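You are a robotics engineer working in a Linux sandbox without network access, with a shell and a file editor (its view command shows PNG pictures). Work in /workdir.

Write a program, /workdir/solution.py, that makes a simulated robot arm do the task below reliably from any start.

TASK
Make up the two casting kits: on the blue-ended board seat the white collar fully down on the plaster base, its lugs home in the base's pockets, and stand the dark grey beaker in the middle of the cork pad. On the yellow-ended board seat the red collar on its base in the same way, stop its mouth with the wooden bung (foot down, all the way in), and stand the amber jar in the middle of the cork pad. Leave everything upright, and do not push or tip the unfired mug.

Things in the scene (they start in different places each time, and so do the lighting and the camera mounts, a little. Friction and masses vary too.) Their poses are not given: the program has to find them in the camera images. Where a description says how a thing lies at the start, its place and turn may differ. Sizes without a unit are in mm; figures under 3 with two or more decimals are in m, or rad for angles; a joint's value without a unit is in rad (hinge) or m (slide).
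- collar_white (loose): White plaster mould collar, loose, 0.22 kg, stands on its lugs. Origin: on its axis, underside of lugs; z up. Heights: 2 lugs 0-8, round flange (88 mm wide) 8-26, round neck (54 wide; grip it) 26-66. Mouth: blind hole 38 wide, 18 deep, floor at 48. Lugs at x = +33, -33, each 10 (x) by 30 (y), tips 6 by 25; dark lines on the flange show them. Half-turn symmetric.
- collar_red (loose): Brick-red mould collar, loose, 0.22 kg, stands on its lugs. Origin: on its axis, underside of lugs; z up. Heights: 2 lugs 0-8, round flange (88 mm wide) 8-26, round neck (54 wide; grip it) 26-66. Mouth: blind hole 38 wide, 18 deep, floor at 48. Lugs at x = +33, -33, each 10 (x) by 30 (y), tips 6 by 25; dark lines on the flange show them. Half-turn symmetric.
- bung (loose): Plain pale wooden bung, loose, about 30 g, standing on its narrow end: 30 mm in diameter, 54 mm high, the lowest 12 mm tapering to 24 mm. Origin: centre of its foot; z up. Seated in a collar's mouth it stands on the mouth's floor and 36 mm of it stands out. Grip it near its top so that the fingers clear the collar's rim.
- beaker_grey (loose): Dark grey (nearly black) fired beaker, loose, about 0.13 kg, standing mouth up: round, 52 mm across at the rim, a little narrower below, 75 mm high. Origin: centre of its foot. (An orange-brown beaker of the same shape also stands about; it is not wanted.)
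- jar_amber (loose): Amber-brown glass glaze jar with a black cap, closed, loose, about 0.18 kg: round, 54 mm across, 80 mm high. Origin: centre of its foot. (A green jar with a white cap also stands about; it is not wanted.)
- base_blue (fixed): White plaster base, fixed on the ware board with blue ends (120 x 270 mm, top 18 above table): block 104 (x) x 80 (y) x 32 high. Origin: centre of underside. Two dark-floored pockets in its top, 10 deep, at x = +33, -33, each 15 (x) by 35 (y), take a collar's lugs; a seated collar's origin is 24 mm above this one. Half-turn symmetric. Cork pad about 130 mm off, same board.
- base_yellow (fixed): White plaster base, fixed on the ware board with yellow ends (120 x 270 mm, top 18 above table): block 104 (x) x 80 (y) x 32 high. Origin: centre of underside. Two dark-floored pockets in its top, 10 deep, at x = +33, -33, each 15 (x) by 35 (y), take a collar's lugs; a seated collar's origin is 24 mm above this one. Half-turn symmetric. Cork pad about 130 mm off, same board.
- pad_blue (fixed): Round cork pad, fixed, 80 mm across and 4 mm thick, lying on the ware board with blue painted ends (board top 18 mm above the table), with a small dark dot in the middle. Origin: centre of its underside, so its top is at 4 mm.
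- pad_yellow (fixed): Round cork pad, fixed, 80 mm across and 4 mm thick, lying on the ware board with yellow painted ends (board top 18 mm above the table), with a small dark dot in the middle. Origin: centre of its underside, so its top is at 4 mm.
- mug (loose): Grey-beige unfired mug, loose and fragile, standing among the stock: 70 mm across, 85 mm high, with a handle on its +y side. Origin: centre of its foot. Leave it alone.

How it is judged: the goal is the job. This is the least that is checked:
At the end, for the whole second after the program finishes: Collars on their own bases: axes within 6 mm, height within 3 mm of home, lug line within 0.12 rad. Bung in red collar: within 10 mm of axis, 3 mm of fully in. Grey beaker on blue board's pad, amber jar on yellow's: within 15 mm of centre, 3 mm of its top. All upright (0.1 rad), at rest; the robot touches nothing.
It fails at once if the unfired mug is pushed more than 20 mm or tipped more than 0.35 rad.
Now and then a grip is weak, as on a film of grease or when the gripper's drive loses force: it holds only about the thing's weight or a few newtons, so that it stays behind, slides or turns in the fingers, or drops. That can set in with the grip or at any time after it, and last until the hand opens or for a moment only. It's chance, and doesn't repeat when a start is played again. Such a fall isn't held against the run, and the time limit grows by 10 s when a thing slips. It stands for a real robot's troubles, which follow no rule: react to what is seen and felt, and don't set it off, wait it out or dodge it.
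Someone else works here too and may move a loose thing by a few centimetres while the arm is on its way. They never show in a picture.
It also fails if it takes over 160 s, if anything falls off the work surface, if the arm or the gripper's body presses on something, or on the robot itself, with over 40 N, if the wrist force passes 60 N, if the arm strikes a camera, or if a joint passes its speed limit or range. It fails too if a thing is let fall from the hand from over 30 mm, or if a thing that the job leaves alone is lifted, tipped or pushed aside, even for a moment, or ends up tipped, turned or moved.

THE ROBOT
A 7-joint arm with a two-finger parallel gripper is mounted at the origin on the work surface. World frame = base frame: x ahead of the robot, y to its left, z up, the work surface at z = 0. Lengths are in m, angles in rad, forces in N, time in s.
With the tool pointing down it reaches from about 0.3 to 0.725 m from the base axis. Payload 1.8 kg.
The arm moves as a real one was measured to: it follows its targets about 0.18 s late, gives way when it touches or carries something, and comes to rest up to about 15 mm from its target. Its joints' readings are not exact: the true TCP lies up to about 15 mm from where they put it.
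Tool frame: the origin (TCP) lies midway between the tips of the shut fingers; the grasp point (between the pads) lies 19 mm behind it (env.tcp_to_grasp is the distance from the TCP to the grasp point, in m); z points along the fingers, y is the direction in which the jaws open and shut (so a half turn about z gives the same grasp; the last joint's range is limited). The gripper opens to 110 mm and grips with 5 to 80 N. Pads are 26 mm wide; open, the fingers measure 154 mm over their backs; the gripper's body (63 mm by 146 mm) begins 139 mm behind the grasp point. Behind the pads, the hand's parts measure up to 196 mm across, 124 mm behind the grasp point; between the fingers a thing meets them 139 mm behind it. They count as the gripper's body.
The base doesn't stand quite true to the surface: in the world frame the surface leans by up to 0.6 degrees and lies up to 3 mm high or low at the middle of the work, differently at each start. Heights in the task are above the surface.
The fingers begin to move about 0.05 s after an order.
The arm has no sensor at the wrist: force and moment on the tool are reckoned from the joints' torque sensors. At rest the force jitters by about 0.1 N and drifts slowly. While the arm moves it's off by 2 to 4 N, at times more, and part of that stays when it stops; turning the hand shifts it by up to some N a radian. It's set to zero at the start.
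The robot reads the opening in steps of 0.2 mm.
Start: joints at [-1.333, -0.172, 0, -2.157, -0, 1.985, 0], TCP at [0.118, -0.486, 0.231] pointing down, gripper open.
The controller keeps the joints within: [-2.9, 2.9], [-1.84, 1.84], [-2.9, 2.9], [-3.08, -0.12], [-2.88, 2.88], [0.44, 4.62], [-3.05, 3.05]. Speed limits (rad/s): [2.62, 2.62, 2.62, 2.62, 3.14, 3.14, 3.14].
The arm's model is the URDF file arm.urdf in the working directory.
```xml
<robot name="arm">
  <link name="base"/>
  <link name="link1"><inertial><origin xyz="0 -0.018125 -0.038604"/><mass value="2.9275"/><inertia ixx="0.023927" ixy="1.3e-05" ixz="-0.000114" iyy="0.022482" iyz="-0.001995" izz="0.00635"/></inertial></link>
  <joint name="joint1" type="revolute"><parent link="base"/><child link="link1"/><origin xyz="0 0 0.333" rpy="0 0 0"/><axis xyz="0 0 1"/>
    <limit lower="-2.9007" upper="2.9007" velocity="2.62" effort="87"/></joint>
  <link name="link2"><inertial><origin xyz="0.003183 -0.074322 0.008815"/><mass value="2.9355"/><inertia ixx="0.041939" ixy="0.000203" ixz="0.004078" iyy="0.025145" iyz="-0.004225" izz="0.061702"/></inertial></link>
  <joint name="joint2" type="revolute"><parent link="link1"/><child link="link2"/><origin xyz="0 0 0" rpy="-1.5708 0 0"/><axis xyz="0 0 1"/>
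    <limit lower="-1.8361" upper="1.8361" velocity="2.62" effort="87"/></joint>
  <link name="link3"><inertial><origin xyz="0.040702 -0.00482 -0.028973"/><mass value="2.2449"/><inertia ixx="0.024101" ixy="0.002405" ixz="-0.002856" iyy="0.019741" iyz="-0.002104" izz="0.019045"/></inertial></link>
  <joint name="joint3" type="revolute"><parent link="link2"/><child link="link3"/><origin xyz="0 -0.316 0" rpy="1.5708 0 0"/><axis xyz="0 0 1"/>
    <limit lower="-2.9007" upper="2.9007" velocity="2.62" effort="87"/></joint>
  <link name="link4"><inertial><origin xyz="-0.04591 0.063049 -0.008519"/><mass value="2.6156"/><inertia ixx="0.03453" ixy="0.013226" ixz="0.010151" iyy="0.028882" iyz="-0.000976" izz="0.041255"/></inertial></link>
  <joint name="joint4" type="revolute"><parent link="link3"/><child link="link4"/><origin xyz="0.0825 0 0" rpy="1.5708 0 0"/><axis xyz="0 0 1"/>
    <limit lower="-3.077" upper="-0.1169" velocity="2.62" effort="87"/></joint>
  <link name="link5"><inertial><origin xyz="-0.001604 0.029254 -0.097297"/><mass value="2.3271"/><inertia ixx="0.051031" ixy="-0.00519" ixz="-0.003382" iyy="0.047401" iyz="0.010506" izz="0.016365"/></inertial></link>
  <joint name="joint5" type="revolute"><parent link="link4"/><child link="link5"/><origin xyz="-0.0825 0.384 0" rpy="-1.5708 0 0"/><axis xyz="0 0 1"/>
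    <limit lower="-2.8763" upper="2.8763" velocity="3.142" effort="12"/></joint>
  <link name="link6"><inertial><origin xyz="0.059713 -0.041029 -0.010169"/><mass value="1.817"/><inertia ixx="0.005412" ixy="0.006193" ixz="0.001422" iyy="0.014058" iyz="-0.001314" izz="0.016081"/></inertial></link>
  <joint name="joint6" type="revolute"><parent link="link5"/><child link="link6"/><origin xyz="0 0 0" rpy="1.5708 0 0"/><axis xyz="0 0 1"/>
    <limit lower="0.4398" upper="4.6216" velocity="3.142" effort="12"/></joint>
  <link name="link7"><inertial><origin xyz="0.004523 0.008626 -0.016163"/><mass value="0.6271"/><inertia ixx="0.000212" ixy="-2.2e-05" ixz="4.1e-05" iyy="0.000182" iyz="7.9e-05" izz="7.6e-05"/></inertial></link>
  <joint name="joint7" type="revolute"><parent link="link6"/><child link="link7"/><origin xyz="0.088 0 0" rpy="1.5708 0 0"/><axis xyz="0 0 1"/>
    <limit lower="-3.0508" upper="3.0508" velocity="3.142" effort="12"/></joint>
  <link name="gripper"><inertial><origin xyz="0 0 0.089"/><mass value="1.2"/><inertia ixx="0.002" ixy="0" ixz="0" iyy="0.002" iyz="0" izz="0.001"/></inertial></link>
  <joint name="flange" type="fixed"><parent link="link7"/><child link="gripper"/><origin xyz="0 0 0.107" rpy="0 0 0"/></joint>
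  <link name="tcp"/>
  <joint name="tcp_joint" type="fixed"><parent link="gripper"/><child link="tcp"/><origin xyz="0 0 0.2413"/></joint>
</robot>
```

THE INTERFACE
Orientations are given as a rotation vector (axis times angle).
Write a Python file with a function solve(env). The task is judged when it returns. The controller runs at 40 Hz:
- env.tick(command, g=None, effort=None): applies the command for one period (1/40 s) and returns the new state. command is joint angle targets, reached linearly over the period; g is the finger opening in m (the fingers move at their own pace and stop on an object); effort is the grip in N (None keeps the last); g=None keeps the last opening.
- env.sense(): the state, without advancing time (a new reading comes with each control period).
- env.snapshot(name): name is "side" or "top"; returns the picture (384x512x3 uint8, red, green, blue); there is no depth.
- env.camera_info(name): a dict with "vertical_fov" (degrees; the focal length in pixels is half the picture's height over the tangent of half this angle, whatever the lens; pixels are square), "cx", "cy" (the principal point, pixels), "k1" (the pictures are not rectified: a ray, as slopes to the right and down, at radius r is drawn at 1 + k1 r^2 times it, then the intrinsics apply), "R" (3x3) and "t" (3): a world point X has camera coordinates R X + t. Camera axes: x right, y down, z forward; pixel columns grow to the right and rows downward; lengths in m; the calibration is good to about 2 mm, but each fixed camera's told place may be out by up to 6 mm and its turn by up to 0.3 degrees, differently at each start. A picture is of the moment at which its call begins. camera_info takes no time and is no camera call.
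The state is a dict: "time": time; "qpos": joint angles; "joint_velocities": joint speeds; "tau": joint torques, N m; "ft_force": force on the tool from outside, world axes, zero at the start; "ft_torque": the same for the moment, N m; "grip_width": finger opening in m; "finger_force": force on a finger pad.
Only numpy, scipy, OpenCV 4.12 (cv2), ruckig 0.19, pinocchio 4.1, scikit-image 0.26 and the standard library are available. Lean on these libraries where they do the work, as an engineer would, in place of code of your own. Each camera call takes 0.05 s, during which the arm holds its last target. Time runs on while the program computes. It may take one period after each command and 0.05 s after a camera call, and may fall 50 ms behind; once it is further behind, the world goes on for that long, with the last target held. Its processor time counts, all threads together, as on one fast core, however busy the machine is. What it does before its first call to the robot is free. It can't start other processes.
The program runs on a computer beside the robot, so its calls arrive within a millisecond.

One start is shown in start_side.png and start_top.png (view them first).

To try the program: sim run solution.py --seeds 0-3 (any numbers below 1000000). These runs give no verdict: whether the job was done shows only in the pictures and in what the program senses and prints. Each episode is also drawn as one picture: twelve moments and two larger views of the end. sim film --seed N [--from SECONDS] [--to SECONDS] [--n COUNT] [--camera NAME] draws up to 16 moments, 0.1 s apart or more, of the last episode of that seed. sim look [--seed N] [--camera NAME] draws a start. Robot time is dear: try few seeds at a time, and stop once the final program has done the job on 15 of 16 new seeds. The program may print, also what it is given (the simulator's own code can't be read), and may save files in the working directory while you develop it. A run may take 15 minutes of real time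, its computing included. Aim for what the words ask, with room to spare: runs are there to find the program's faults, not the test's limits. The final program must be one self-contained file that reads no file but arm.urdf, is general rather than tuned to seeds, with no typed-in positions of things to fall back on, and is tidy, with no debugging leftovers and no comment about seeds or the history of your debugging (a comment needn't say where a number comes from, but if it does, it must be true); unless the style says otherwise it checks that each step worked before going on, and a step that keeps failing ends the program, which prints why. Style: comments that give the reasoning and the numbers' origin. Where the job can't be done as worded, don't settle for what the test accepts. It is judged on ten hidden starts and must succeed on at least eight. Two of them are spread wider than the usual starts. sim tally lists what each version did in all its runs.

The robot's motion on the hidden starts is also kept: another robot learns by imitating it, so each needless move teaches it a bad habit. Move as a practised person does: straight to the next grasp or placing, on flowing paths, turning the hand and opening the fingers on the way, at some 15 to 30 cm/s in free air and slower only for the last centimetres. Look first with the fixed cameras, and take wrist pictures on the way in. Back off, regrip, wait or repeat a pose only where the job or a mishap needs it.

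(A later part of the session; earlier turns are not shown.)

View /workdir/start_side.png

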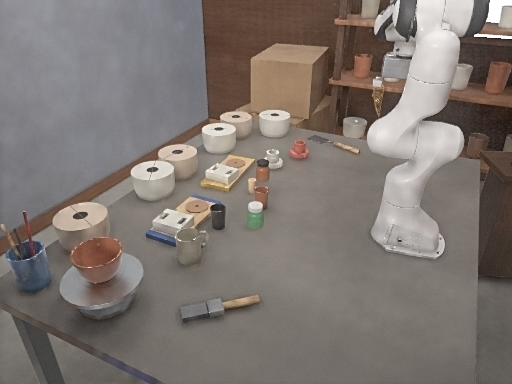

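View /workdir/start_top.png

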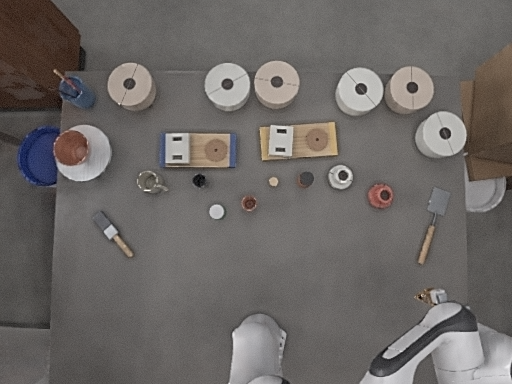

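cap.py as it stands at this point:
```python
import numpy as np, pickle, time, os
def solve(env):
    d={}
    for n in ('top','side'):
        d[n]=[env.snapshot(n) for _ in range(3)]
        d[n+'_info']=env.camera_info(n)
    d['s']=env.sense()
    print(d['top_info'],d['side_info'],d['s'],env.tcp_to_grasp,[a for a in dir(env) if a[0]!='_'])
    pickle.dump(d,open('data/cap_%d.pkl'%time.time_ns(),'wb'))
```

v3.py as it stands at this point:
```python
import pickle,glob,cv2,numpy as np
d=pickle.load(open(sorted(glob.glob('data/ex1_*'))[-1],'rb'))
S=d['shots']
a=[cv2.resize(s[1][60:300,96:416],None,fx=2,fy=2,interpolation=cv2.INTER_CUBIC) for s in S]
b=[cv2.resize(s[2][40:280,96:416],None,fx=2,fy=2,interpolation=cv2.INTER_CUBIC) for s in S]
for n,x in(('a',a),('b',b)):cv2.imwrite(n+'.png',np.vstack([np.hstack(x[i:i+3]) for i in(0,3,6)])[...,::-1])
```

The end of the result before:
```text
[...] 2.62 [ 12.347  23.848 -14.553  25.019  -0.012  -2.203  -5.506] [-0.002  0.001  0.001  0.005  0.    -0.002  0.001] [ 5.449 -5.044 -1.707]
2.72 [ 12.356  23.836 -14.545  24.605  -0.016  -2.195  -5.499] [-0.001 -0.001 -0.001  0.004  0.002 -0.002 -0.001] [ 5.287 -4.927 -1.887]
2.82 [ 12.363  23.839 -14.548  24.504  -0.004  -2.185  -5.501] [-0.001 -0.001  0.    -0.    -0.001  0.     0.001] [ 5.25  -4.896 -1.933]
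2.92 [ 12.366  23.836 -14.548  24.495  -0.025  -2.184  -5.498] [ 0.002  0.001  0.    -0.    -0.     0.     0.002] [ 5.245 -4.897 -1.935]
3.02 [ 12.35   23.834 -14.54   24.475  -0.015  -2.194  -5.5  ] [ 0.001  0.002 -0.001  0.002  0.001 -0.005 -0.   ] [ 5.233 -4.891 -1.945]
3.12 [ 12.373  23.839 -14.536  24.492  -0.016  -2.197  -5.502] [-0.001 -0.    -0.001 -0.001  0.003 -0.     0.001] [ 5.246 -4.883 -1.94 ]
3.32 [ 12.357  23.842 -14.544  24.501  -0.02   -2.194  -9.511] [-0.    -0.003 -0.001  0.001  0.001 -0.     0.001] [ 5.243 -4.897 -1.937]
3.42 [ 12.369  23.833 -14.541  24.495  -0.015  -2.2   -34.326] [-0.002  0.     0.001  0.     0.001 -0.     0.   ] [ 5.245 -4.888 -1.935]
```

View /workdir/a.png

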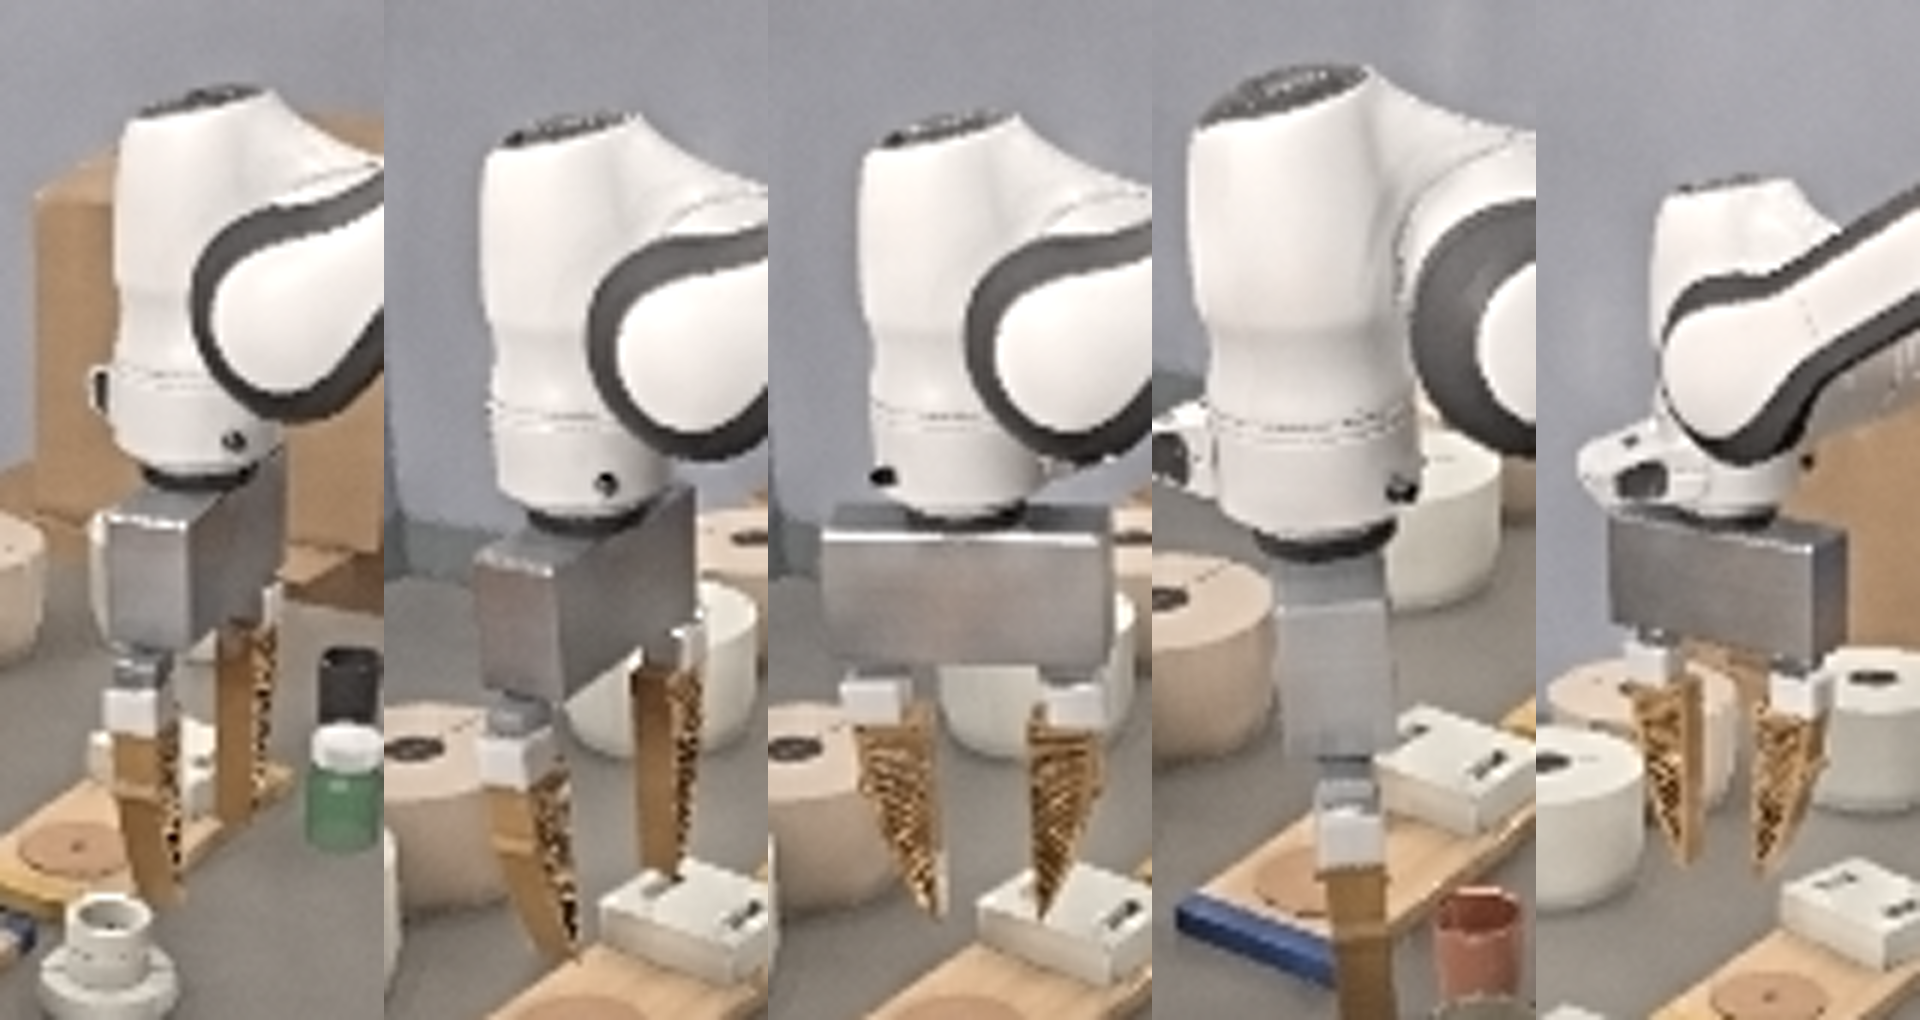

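```bash
cd /workdir; cat > id2.py <<'E'
import pickle,glob,sys,numpy as np
from scipy.optimize import least_squares
from scipy.signal import savgol_filter
exec(open('kin.py').read())
np.set_printoptions(precision=3,suppress=True,linewidth=160)
d=pickle.load(open(sorted(glob.glob('data/ex1_*'))[-1],'rb'));L=d['log'][:-25]
t=np.array([s['time'] for s in L]);q,c,v,tau=[np.array([s[k] for s in L]) for k in('qpos','cmd','joint_velocities','tau')]
acc=savgol_filter(v,5,2,deriv=1,delta=.025,axis=0)
dyn=np.array([pin.rnea(M,D,a,b,e).copy()-pin.computeGeneralizedGravity(M,D,a) for a,b,e in zip(q,v,acc)])
J0=np.array([jac(x) for x in q]);Z=np.array([fk(x)[1][:,2] for x in q])
mv=np.abs(v)>.02
P0=np.r_[40,30,50,25,35,25,10, 750,15, 4,6,5,5,3,2,1, 37,2, [.6]*7,[0]*7,[.1]*7,0.0,.24]
def res(P):
    J=J0.copy();J[:,:3]+=np.cross(J0[:,3:].transpose(0,2,1),(-P[-1]*Z)[:,None]).transpose(0,2,1)
    A=np.einsum('nki,nkj->nij',J[:,:3],J[:,:3]);B=np.einsum('nki,nkj->nij',J[:,3:],J[:,3:])
    K=np.diag(P[:7])+P[7]*A+P[8]*B;Dm=np.diag(P[9:16])+P[16]*A+P[17]*B
    cd=np.stack([np.interp(t-P[-2],t,c[:,j]) for j in range(7)],1)
    r=np.einsum('nij,nj->ni',K,cd-q)-np.einsum('nij,nj->ni',Dm,v)-P[18:25]*np.sign(v)-P[25:32]-P[32:39]*acc-dyn
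    return r
f=lambda P:np.r_[res(P)[mv],(P-P0)/(np.abs(P0)+.5)*.1,(P[:7]-P0[:7])*1]
P=least_squares(f,P0,loss='soft_l1',f_scale=.1).x
print(P[:9],P[9:18],P[18:25],P[25:32],P[32:39],P[39:],sep='\n');r=res(P);print([r[mv[:,j],j].std().round(3) for j in range(7)],mv.sum(0))
E
python3 id2.py
```

```text
[ 39.974  29.956  49.996  24.973  35.     25.006   9.887 352.309   9.253]
[ 6.07   6.315  7.005  6.312  1.928  2.704  1.492 33.958  1.329]
[ 0.656  1.159  0.221  1.183 -0.054  0.432  0.409]
[ 0.168  0.125  0.015 -0.193  0.119 -0.124 -0.091]
[-0.019  0.034  0.246  0.126 -0.214  0.138  0.05 ]
[0.048 0.239]
[np.float64(0.139), np.float64(0.143), np.float64(0.154), np.float64(0.099), np.float64(0.021), np.float64(0.044), np.float64(0.146)] [332 325  44 344   2 294 498]
```

```bash
cd /workdir; cat > id3.py <<'E'
import pickle,glob,sys,numpy as np
from scipy.optimize import least_squares
from scipy.signal import savgol_filter
exec(open('kin.py').read())
np.set_printoptions(precision=3,suppress=True,linewidth=160)
for fn in sorted(glob.glob(sys.argv[1])):
  d=pickle.load(open(fn,'rb'));L=d['log'][:-25]
  t=np.array([s['time'] for s in L]);q,c,v,tau=[np.array([s[k] for s in L]) for k in('qpos','cmd','joint_velocities','tau')]
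  ok=np.convolve(np.r_[0,np.diff(t)]>.03,np.ones(5),'same')==0
  acc=savgol_filter(v,5,2,deriv=1,delta=.025,axis=0)
  g=np.array([pin.computeGeneralizedGravity(M,D,a).copy() for a in q])
  dyn=np.array([pin.rnea(M,D,a,b,e).copy() for a,b,e in zip(q,v,acc)])
  J0=np.array([jac(x) for x in q]);Z=np.array([fk(x)[1][:,2] for x in q])
  P0=np.r_[40,30,50,25,35,25,10, 400,15, 4,6,5,5,3,2,1, 37,2, [0]*7,0.0,.24]
  def res(P):
    J=J0.copy();J[:,:3]+=np.cross(J0[:,3:].transpose(0,2,1),(-P[-1]*Z)[:,None]).transpose(0,2,1)
    A=np.einsum('nki,nkj->nij',J[:,:3],J[:,:3]);B=np.einsum('nki,nkj->nij',J[:,3:],J[:,3:])
    K=np.diag(P[:7])+P[7]*A+P[8]*B;Dm=np.diag(P[9:16])+P[16]*A+P[17]*B
    cd=np.stack([np.interp(t-P[-2],t,c[:,j]) for j in range(7)],1)
    return (np.einsum('nij,nj->ni',K,cd-q)-np.einsum('nij,nj->ni',Dm,v)-P[18:25]-(tau-g))[ok]
  P=least_squares(lambda P:np.r_[res(P).ravel(),(P-P0)/(np.abs(P0)+.5)*.1],P0,loss='soft_l1',f_scale=.1).x
  print(P[:9],P[9:18],P[18:25],P[25:],res(P).std(0),sep='\n')
  for j in range(7):
    m=(np.abs(v[:,j])>.02)&ok
    A=np.c_[np.sign(v[m,j]),v[m,j],acc[m,j],np.ones(m.sum())];y=(tau-dyn)[m,j]
    if m.sum()>10:x=np.linalg.lstsq(A,y,rcond=None)[0];print(j,x,(A@x-y).std())
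E
python3 id3.py 'data/ex1_*'; sim run cap.py --seeds 4-27 | grep -c ran
```

```text
[ 48.462  32.978  40.528  26.884  -5.734  23.736  10.424 459.535  14.469]
[ 6.924  7.491 -0.499  6.919 -1.611  2.216  1.586 40.787  1.919]
[ 0.544  0.076  0.517 -0.023  0.014  0.025 -0.117]
[0.057 0.255]
[0.506 0.475 0.485 0.406 0.075 0.098 0.151]
0 [ 0.88  -0.241  0.16  -0.35 ] 0.4666225440145696
1 [ 1.399 -0.341  0.104  0.054] 0.46832580338395224
2 [ 0.73   0.363  2.209 -0.518] 0.3512574350510945
3 [ 1.348 -0.19   0.009 -0.19 ] 0.42322355934409317
5 [ 0.434  0.04   0.108 -0.175] 0.0959213968415279
6 [ 0.526 -0.053  0.031 -0.002] 0.0822557115712213
24
```

```bash
cd /workdir; cat > sur.py <<'E'
import numpy as np, itertools
from ruckig import *
exec(open('kin.py').read())
np.set_printoptions(precision=1,suppress=True,linewidth=160)
KQ=np.diag([40,30,50,25,35,25,10.]);KX=np.diag([400,400,400,12,12,12.]);DQ=np.diag([6,6.3,7,6.3,3,2.7,1.5]);DX=np.diag([35,35,35,1.5,1.5,1.5])
FR=np.array([.66,1.16,.5,1.18,.4,.43,.41])
def run(kp,ki,ff,lam,delay=.048,fs=1.):
    q=ik(np.array([.45,-.3,.06]),down(0),np.array([-.5,0,0,-2,0,2,0.]));v=np.zeros(7);qd=q.copy();hist=[(-1,q.copy())];t=0;I=np.zeros(7)
    otg=Ruckig(4,.025);ip=InputParameter(4);op=OutputParameter(4);ip.current_position=[.45,-.3,.06,0];ip.max_velocity=[.25,.25,.2,1.2];ip.max_acceleration=[.7,.7,.7,3];ip.max_jerk=[4,4,4,15]
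    out=[];vd=np.zeros(7);H=[qd]*4;mx=0
    for tg in [(.45,-.3,.14,0),(.6,.1,.14,1),(.6,.1,.08,1),(.6,.1,.14,1),(.42,.3,.14,-.5),(.42,.3,.04,-.5),(.425,.3,.04,-.5)]:
        ip.target_position=list(tg);n=0
        while n<24:
            if otg.update(ip,op)==Result.Finished:n+=1
            op.pass_to_input(ip);x=np.array(op.new_position);qn=ik(x[:3],down(x[3]),qd);vn=(qn-qd)/.025;a=(vn-vd)/.025;vd=vn;qd=qn
            H.append(qd);e=H[-4]-q
            J=jac(q);K=KQ+J.T@KX@J;Dm=DQ+J.T@DX@J;Mm=pin.crba(M,D,q)
            I+=ki*.025*e
            c=qd+np.linalg.solve(K,Dm@vd+Mm@a+ff*FR*np.tanh((vd+lam*e)/.02))+kp*e+I
            hist.append((t+.025,c));hist=hist[-8:];T=[h[0] for h in hist];C=np.array([h[1] for h in hist])
            mx=max(mx,np.linalg.norm((J@e)[:3]))
            Mi=np.linalg.inv(Mm+np.eye(7)*.1+Dm*.0025)
            for k in range(10):
                t+=.0025;cc=np.array([np.interp(t-delay,T,C[:,j]) for j in range(7)])
                v=v+Mi@(K@(cc-q)-Dm@v)*.0025;f=np.zeros(7)
                for it in range(4):
                    for j in range(7):
                        nf=np.clip(f[j]-v[j]/Mi[j,j],-FR[j]*fs*.0025,FR[j]*fs*.0025);v=v+Mi[:,j]*(nf-f[j]);f[j]=nf
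                q=q+v*.0025
            if n in(3,12,23):p,R=fk(q);out.append((np.linalg.norm(p-x[:3])*1e3,np.linalg.norm(pin.log3(R@down(x[3]).T))*1e3))
    o=np.array(out).reshape(-1,3,2);print(kp,ki,ff,lam,delay,fs,'mean',o.mean(0).T.ravel(),'max',o.max(0).T.ravel(),round(mx*1e3,1))
for a in [(0,0,0,0),(0,0,1,0),(.5,3,.8,0),(.5,3,.8,2),(1,4,.8,0),(1,4,.8,2),(0,2,.9,4),(.5,1,.9,4)]:
    run(*a);run(*a,.065,.7);run(*a,.035,1.3)
E
python3 sur.py
```

```text
0 0 0 0 0.048 1.0 mean [ 3.3  3.3  3.3 12.2 12.2 12.3] max [ 4.5  4.5  4.4 19.9 19.8 19.8] 7.0
0 0 0 0 0.065 0.7 mean [1.9 1.9 1.9 9.8 9.9 9.9] max [ 3.4  3.3  3.3 16.7 16.8 16.8] 8.4
0 0 0 0 0.035 1.3 mean [ 4.8  4.7  4.7 15.5 15.4 15.4] max [ 5.6  5.6  5.6 26.6 26.5 26.4] 8.2
0 0 1 0 0.048 1.0 mean [2.  1.9 1.9 8.9 8.5 8.4] max [ 2.8  2.7  2.7 19.9 17.3 17.1] 3.4
0 0 1 0 0.065 0.7 mean [ 3.1  2.7  2.7 10.8  9.4  9.1] max [ 3.9  3.5  3.4 23.6 13.3 13.2] 4.4
0 0 1 0 0.035 1.3 mean [1.1 1.1 1.1 6.9 6.9 7. ] max [ 1.6  1.6  1.6 16.5 16.6 16.6] 4.6
0.5 3 0.8 0 0.048 1.0 mean [1.4 1.4 1.3 3.4 2.9 2.9] max [2.3 2.  2.  7.5 7.5 7.6] 4.5
0.5 3 0.8 0 0.065 0.7 mean [2.8 1.3 0.9 6.6 4.  3.1] max [ 3.3  2.6  1.8 14.6  6.   4.4] 5.9
0.5 3 0.8 0 0.035 1.3 mean [2.  1.8 1.4 2.9 2.6 2.9] max [3.6 3.1 2.1 4.2 4.5 4.8] 5.8
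0.5 3 0.8 2 0.048 1.0 mean [1.3 1.2 1.  3.1 2.7 2.1] max [2.  1.9 1.6 4.6 4.4 3.3] 4.0
0.5 3 0.8 2 0.065 0.7 mean [2.4 1.8 1.2 4.2 2.9 1.4] max [3.4 2.6 1.6 9.9 8.1 3.5] 5.9
0.5 3 0.8 2 0.035 1.3 mean [1.9 1.4 1.1 2.9 2.8 3. ] max [3.6 2.2 1.5 4.1 4.1 4.4] 4.4
1 4 0.8 0 0.048 1.0 mean [1.3 1.1 0.8 2.5 2.4 2. ] max [2.2 1.8 1.5 5.1 5.2 5.3] 3.9
1 4 0.8 0 0.065 0.7 mean [1.9 1.7 1.1 4.8 2.7 2.7] max [3.1 3.3 1.7 9.6 4.6 7.8] 5.8
1 4 0.8 0 0.035 1.3 mean [2.1 1.7 1.3 2.7 2.6 3.2] max [3.  2.1 1.6 4.8 5.1 6.5] 5.0
1 4 0.8 2 0.048 1.0 mean [1.2 1.  0.7 2.7 2.3 2.1] max [2.2 1.6 1.1 5.5 3.8 3.8] 3.9
1 4 0.8 2 0.065 0.7 mean [1.4 2.  1.  3.4 2.5 2.4] max [2.7 3.  1.6 6.9 6.7 4.6] 5.8
1 4 0.8 2 0.035 1.3 mean [2.1 1.3 1.  2.1 2.8 2.8] max [3.3 1.7 1.5 3.5 5.2 5. ] 3.8
0 2 0.9 4 0.048 1.0 mean [1.9 1.1 0.9 3.5 3.1 2.7] max [2.7 2.4 1.4 5.6 5.5 5.4] 4.6
0 2 0.9 4 0.065 0.7 mean [3.2 1.3 1.1 4.7 2.4 1.9] max [ 4.2  1.9  1.5 15.9  7.5  5.4] 5.9
0 2 0.9 4 0.035 1.3 mean [1.7 1.6 1.2 3.  2.9 2.9] max [4.1 3.5 1.9 4.6 4.6 4.7] 5.2
0.5 1 0.9 4 0.048 1.0 mean [1.1 0.9 0.9 3.3 2.3 2.2] max [1.5 1.5 1.4 7.1 3.3 3.2] 3.4
0.5 1 0.9 4 0.065 0.7 mean [2.  1.5 0.8 3.6 2.  1.8] max [2.4 2.  0.9 8.7 2.8 2.2] 4.7
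0.5 1 0.9 4 0.035 1.3 mean [1.4 1.3 1.2 2.7 2.6 2.5] max [2.8 2.3 2.1 4.3 4.6 4.3] 3.6
```

```bash
cd /workdir; cat > ex2.py <<'E'
import numpy as np, pickle, time
from ruckig import Ruckig,InputParameter,OutputParameter,Result
exec(open('kin.py').read())
np.set_printoptions(precision=1,suppress=True,linewidth=160)
KQ=np.diag([40,30,50,25,35,25,10.]);KX=np.diag([400,400,400,12,12,12.]);DQ=np.diag([6,6.3,7,6.3,3,2.7,1.5]);DX=np.diag([35,35,35,1.5,1.5,1.5])
FR=np.array([.66,1.16,.5,1.18,.4,.43,.41])
def solve(env):
    rng=np.random.default_rng()
    d={n+'_info':env.camera_info(n) for n in('top','side')}
    for n in('top','side'): d[n]=[env.snapshot(n)]
    s=env.sense();qd=s['qpos'].copy();p,R=fk(qd);yaw=np.arctan2(R[1,0],R[0,0])
    otg=Ruckig(4,.025);ip=InputParameter(4);op=OutputParameter(4);ip.current_position=[*p,yaw];ip.max_velocity=[.25,.25,.2,1.2];ip.max_acceleration=[.7,.7,.7,3];ip.max_jerk=[4,4,4,15]
    H=[qd]*4;vd=np.zeros(7);I=np.zeros(7);log=[];shots=[];todo=1
    for y in(-.33,-.2,-.05,.1,.22,.35,.15,-.12):
        tg=[rng.uniform(.38,.63) if abs(y)<.3 else rng.uniform(.38,.52),y,rng.uniform(.115,.14),rng.uniform(-1.6,1.3)];g=rng.choice([.11,.084,.054,.03])
        ip.target_position=tg;n=0;k=0;errs=[];mx=0
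        while n<12:
            for _ in range(todo):
                if otg.update(ip,op)==Result.Finished:n+=1
                op.pass_to_input(ip);x=np.array(op.new_position);qn=ik(x[:3],down(x[3]),qd);vn=(qn-qd)/.025;a=(vn-vd)/.025;vd=vn;qd=qn;H.append(qd)
            q=s['qpos'];e=H[-4]-q;k+=1
            J=jac(q);K=KQ+J.T@KX@J;Dm=DQ+J.T@DX@J;Mm=pin.crba(M,D,q);I+=2*.025*e;mx=max(mx,np.linalg.norm((J@e)[:3]))
            shot=k%14==0 and n==0
            c=qd+np.linalg.solve(K,Dm@vd+Mm@a+.85*FR*np.tanh((vd+3*e)/.02))+e+I+shot*.025*vd
            s=env.tick(c,g);s['cmd']=c;s['ref']=H[-3];log.append(s);todo=1
            if shot:
                nm=('top','side')[k//14%2];shots.append((nm,s,env.snapshot(nm)));s=env.sense();todo=3
            if n in(3,11):p,R=fk(s['qpos']);errs+=[(p-x[:3])*1e3,pin.log3(R@down(x[3]).T)*1e3]
        print(round(s['time'],2),np.round(tg,2).tolist(),round(mx*1e3,1),*errs,s['ft_force'])
        for nm in('top','side'):shots.append((nm,s,env.snapshot(nm)));s=env.sense()
    d['log']=log;d['shots']=shots
    pickle.dump(d,open('data/ex2_%d.pkl'%time.time_ns(),'wb'))
E
sim run ex2.py --seeds 30-33; sed -i "s/sorted(glob.glob('data\/ex1_\*'))\[-1\]/sys.argv[1]/" id2.py; for f in data/ex2*; do python3 id2.py $f; done
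```

```text
seed 30: ran (16.25 s)
  peaks (forces smoothed over 0.04 s; joint_speed as a share of its limit): {'wrist_N': 2.19, 'joint_speed': 0.54}
  printed:
    2.48 [0.51, -0.33, 0.13, -1.19] 4.0 [ 2.5 -1.   0.9] [-3.3 -5.1 -2.9] [ 2.2 -1.5  0.9] [-3.5 -5.  -3.8] [-0.6  0.  -1. ]
    4.25 [0.43, -0.2, 0.12, -0.25] 5.6 [-2.3  1.  -0.3] [0.7 1.1 3.6] [-0.4  0.1 -1.5] [1.5 2.9 3.6] [-2.2  0.5 -0. ]
    5.95 [0.41, -0.05, 0.12, -1.09] 3.6 [-1.  -0.1 -0.2] [ 0.4  3.  -9. ] [-1.  -0.1 -0.2] [ 0.4  3.  -4.9] [-1.5  0.2  0.9]
    8.03 [0.57, 0.1, 0.12, 0.22] 4.3 [3.6 1.4 1.3] [ 1.  -6.3  5.1] [1.7 0.9 0.4] [ 0.5 -3.6  4.9] [-0.3  1.4  0.1]
    9.68 [0.39, 0.22, 0.14, 0.77] 5.3 [ 0.3 -1.5 -1.9] [-1.4  2.8 -1.6] [-0.  -0.7 -1.5] [-0.9  2.1  0.4] [-1.6 -2.4 -0.1]
    11.12 [0.46, 0.35, 0.13, 0.98] 5.5 [0.9 0.6 1.4] [ 0.5 -0.7  3.4] [0.4 0.1 0.9] [-0.2  0.1  3.4] [-0.7 -2.5 -2.6]
    12.85 [0.6, 0.15, 0.14, 0.59] 3.3 [2.5 1.9 0.8] [ 1.1 -4.6  1.2] [1.7 1.  0.9] [ 0.9 -3.9  0.1] [-3.  -1.  -0.6]
    14.85 [0.47, -0.12, 0.14, 0.74] 4.4 [-1.6  2.2 -0.5] [0.6 2.2 4.9] [-2.   0.8 -0.5] [0.6 2.3 2. ] [-0.3  0.9  1.5]
seed 31: ran (14.96 s, 0.06 s of it while the program computed)
  peaks (forces smoothed over 0.04 s; joint_speed as a share of its limit): {'wrist_N': 2.39, 'joint_speed': 0.48}; upsets: ['collar_white was moved 18 mm at 7.7 s']
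  printed:
    2.35 [0.44, -0.33, 0.14, 0.31] 4.1 [ 1.5 -1.8  0.6] [-3.3 -4.4 -0.9] [ 1.8 -1.4  0.6] [-3.3 -4.4 -0. ] [-3.1 -2.  -0.2]
    3.8 [0.47, -0.2, 0.12, 0.59] 3.7 [-2.4 -0.  -2. ] [ 2.5  5.7 -0.3] [-0.9 -0.3 -1.6] [0.9 1.9 0.4] [-1.8 -0.5 -0.6]
    5.33 [0.56, -0.05, 0.12, 0.06] 2.7 [ 2.2 -1.5  0.3] [-0.4 -2.8 -4.4] [ 2.2 -1.1  0.4] [-0.5 -3.  -3.7] [-2.9 -0.4  0.1]
    6.85 [0.61, 0.1, 0.13, -0.53] 3.7 [ 1.5 -1.   1.1] [ 0.  -2.7 -3.7] [ 1.4 -0.7  1.1] [ 0.1 -2.6 -3.2] [-0.8  0.5 -0.2]
    8.25 [0.56, 0.22, 0.13, -0.17] 3.1 [ 0.2 -0.2 -0.6] [ 0.4 -1.4 -0.2] [ 0.1 -0.3 -0.6] [ 0.3 -1.  -0.3] [-1.3  1.9 -1.1]
    9.78 [0.45, 0.35, 0.14, 0.47] 3.7 [ 0.6 -1.   0.1] [-0.4 -1.1 -2. ] [ 0.3 -1.1 -0. ] [-0.9 -0.2 -1.8] [-3.8  0.4 -2.4]
    11.5 [0.6, 0.15, 0.13, -0.08] 3.7 [1.8 1.7 0.5] [ 0.5 -1.3 -2.5] [0.4 0.7 1.1] [ 0.4 -0.9 -3.5] [-1.3  0.4 -0.7]
    13.5 [0.51, -0.12, 0.13, 0.14] 4.0 [-1.1  2.1 -0.3] [0.4 1.  5.3] [-1.4  0.6 -0.3] [0.4 1.  2.4] [-3.  -0.5  0.5]
seed 32: ran (17.62 s)
  peaks (forces smoothed over 0.04 s; joint_speed as a share of its limit): {'wrist_N': 2.12, 'joint_speed': 0.5}
  printed:
    2.55 [0.41, -0.33, 0.13, 0.55] 3.9 [ 2.6 -0.5 -0.2] [-2.5 -3.1  5.3] [ 1.5 -2.1  0.2] [-3.1 -3.8  1.6] [ 0.2  0.8 -0.3]
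    4.05 [0.48, -0.2, 0.14, -0.04] 4.5 [ 0.5 -1.3  0.3] [ 0.3  0.7 -5.3] [ 0.5 -1.1  0.3] [ 0.3  0.7 -4.7] [-0.4  0.3  0.8]
    6.22 [0.48, -0.05, 0.12, -1.46] 2.1 [-0.7  0.5 -0.1] [ 0.4  3.1 -7.8] [-0.7  0.1 -0.1] [ 0.4  3.1 -5.8] [-0.4 -1.2 -0.8]
    8.95 [0.54, 0.1, 0.12, 0.62] 2.9 [1.  0.5 0.2] [ 0.2 -1.3  1.8] [1.  0.6 0.2] [ 0.3 -1.3  1.7] [ 1.   0.2 -0.3]
    10.88 [0.47, 0.22, 0.12, -0.49] 3.0 [-0.2  0.1 -0.2] [ 0.   0.  -4.2] [-0.2  0.  -0.2] [ 0.   0.  -4.4] [ 1.  -1.2 -2.5]
    12.5 [0.48, 0.35, 0.12, 0.27] 3.5 [1.2 0.7 0.2] [ 1.1 -1.7  2.1] [1.2 0.7 0.3] [ 1.2 -1.8  2.1] [ 0.   0.1 -0.4]
    14.22 [0.43, 0.15, 0.12, 0.78] 4.9 [-1.8 -0.3 -0.4] [-0.4  1.   9.4] [-1.7 -0.3 -0.8] [-0.7  1.8  4.8] [ 1.4  0.7 -0.1]
    16.23 [0.46, -0.12, 0.14, 0.49] 3.7 [1.2 1.7 1. ] [-0.4 -1.   2.6] [ 0.6 -0.3  0.9] [-0.3 -0.8 -1.9] [ 1.9  1.2 -0.3]
seed 33: ran (17.32 s)
  peaks (forces smoothed over 0.04 s; joint_speed as a share of its limit): {'wrist_N': 2.21, 'joint_speed': 0.54}; upsets: ['collar_white was moved 18 mm at 1.5 s']
  printed:
    2.52 [0.52, -0.33, 0.12, 0.11] 4.0 [ 3.  -0.3  0.7] [-2.9 -4.5  6.9] [ 2.4 -1.5  1.1] [-3.7 -4.7  4.8] [ 0.1 -1.6 -0.2]
    4.33 [0.46, -0.2, 0.13, -0.86] 5.0 [-1.4  0.7 -0.3] [ 0.1  0.1 -6.7] [-1.2  0.6 -1.3] [ 0.9  1.7 -6. ] [ 0.7 -2.4  0.8]
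    6.1 [0.62, -0.05, 0.14, 0.09] 4.7 [ 4.  -0.5  1. ] [-0.6 -5.9  3.2] [ 1.2 -0.3  1.9] [-0.5 -4.8  3.1] [ 0.2 -2.3 -1.4]
    7.8 [0.43, 0.1, 0.14, 0.47] 6.2 [-0.8 -1.1 -1. ] [-0.7  3.  -2. ] [-0.8 -1.1 -1. ] [-0.7  3.  -2. ] [-0.4 -2.4 -1.4]
    9.35 [0.59, 0.22, 0.13, 0.94] 6.2 [1.7 1.  1.2] [ 1.2 -3.5  3. ] [1.7 0.8 1.6] [ 1.4 -4.   2.7] [-0.1 -2.3 -2.5]
    11.65 [0.51, 0.35, 0.14, -0.64] 2.5 [ 0.4 -0.2  0.5] [ 1.1 -1.9 -4.5] [ 0.1 -0.5  0.4] [ 0.4 -0.8 -4.7] [-1.9 -1.3 -1.6]
    13.38 [0.45, 0.15, 0.14, -1.38] 3.9 [-3.8 -0.4 -0.7] [-1.8  5.3 -4.8] [-2.7 -0.1 -1.3] [-2.1  6.1 -4.8] [ 0.3 -1.  -0.4]
    15.93 [0.39, -0.12, 0.12, 0.49] 3.5 [ 0.3 -0.9 -0.4] [-0.7 -0.4  8.9] [ 0.5 -0.2 -0.4] [-0.7 -0.4  5.2] [-2.2 -1.7  0.3]
seed 30 drawn, picture: /workdir/pics/film_33_30.png
seed 31 drawn, picture: /workdir/pics/film_33_31.png
seed 32 drawn, picture: /workdir/pics/film_33_32.png
seed 33 drawn, picture: /workdir/pics/film_33_33.png
4 run
[ 39.992  29.972  50.     24.802  35.     24.951   9.085 234.163   9.777]
[ 5.924  5.75   3.666  5.962  3.     3.021  1.317 19.314  1.294]
[ 0.589  0.927 -0.008  1.007  0.6    0.422  0.413]
[ 0.033  0.148 -0.008 -0.157  0.    -0.122 -0.098]
[-0.682 -0.183 -0.813  0.066  0.1    0.102  0.03 ]
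[0.057 0.192]
[np.float64(0.317), np.float64(0.316), np.float64(0.14), np.float64(0.208), np.float64(nan), np.float64(0.069), np.float64(0.1)] [301 298   5 291   0 230 289]
[ 39.995  29.949  50.001  24.816  35.     24.955   7.67  226.714   7.308]
[ 6.315  5.509  3.576  5.824  3.     3.261  1.178 17.685  0.913]
[0.6   0.998 0.067 1.017 0.6   0.38  0.311]
[-0.005  0.136 -0.855 -0.145 -0.    -0.113 -0.086]
[-0.61  -0.208 -5.604  0.053  0.1    0.099  0.024]
[0.057 0.202]
[np.float64(0.335), np.float64(0.312), np.float64(0.389), np.float64(0.21), np.float64(nan), np.float64(0.069), np.float64(0.085)] [332 352   7 353   0 275 328]
[ 39.98   29.918  50.001  24.842  35.     24.96    3.745 192.433   3.531]
[ 5.817  5.275  4.421  5.676  3.     3.026  0.636 15.298  0.337]
[ 0.555  0.929 -0.143  1.021  0.6    0.37   0.193]
[-0.024  0.111 -0.651 -0.14   0.    -0.085 -0.046]
[-0.731 -0.297 -0.993  0.075  0.1    0.096  0.008]
[0.058 0.178]
[np.float64(0.27), np.float64(0.287), np.float64(0.357), np.float64(0.245), np.float64(nan), np.float64(0.074), np.float64(0.058)] [378 372   7 350   0 263 369]
[ 39.965  29.951  50.     18.624  35.     24.958   3.824 161.538   3.717]
[ 6.253  5.651  4.652  4.663  3.     3.465  0.643 14.365  0.487]
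[0.561 0.8   0.016 0.775 0.6   0.395 0.163]
[-0.072  0.031 -0.188 -0.093  0.    -0.097 -0.042]
[-0.635 -0.256 -0.791  0.032  0.1    0.128  0.023]
[0.045 0.16 ]
[np.float64(0.191), np.float64(0.252), np.float64(0.173), np.float64(0.187), np.float64(nan), np.float64(0.076), np.float64(0.053)] [393 376   8 378   0 269 397]
numpy/_core/_methods.py:222: RuntimeWarning: Degrees of freedom <= 0 for slice
  ret = _var(a, axis=axis, dtype=dtype, out=out, ddof=ddof,
numpy/_core/_methods.py:180: RuntimeWarning: invalid value encountered in divide
  arrmean = um.true_divide(arrmean, div, out=arrmean,
numpy/_core/_methods.py:214: RuntimeWarning: invalid value encountered in scalar divide
  ret = ret.dtype.type(ret / rcount)
numpy/_core/_methods.py:222: RuntimeWarning: Degrees of freedom <= 0 for slice
  ret = _var(a, axis=axis, dtype=dtype, out=out, ddof=ddof,
numpy/_core/_methods.py:180: RuntimeWarning: invalid value encountered in divide
  arrmean = um.true_divide(arrmean, div, out=arrmean,
numpy/_core/_methods.py:214: RuntimeWarning: invalid value encountered in scalar divide
  ret = ret.dtype.type(ret / rcount)
numpy/_core/_methods.py:222: RuntimeWarning: Degrees of freedom <= 0 for slice
  ret = _var(a, axis=axis, dtype=dtype, out=out, ddof=ddof,
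numpy/_core/_methods.py:180: RuntimeWarning: invalid value encountered in divide
  arrmean = um.true_divide(arrmean, div, out=arrmean,
numpy/_core/_methods.py:214: RuntimeWarning: invalid value encountered in scalar divide
  ret = ret.dtype.type(ret / rcount)
numpy/_core/_methods.py:222: RuntimeWarning: Degrees of freedom <= 0 for slice
  ret = _var(a, axis=axis, dtype=dtype, out=out, ddof=ddof,
numpy/_core/_methods.py:180: RuntimeWarning: invalid value encountered in divide
  arrmean = um.true_divide(arrmean, div, out=arrmean,
numpy/_core/_methods.py:214: RuntimeWarning: invalid value encountered in scalar divide
  ret = ret.dtype.type(ret / rcount)
```

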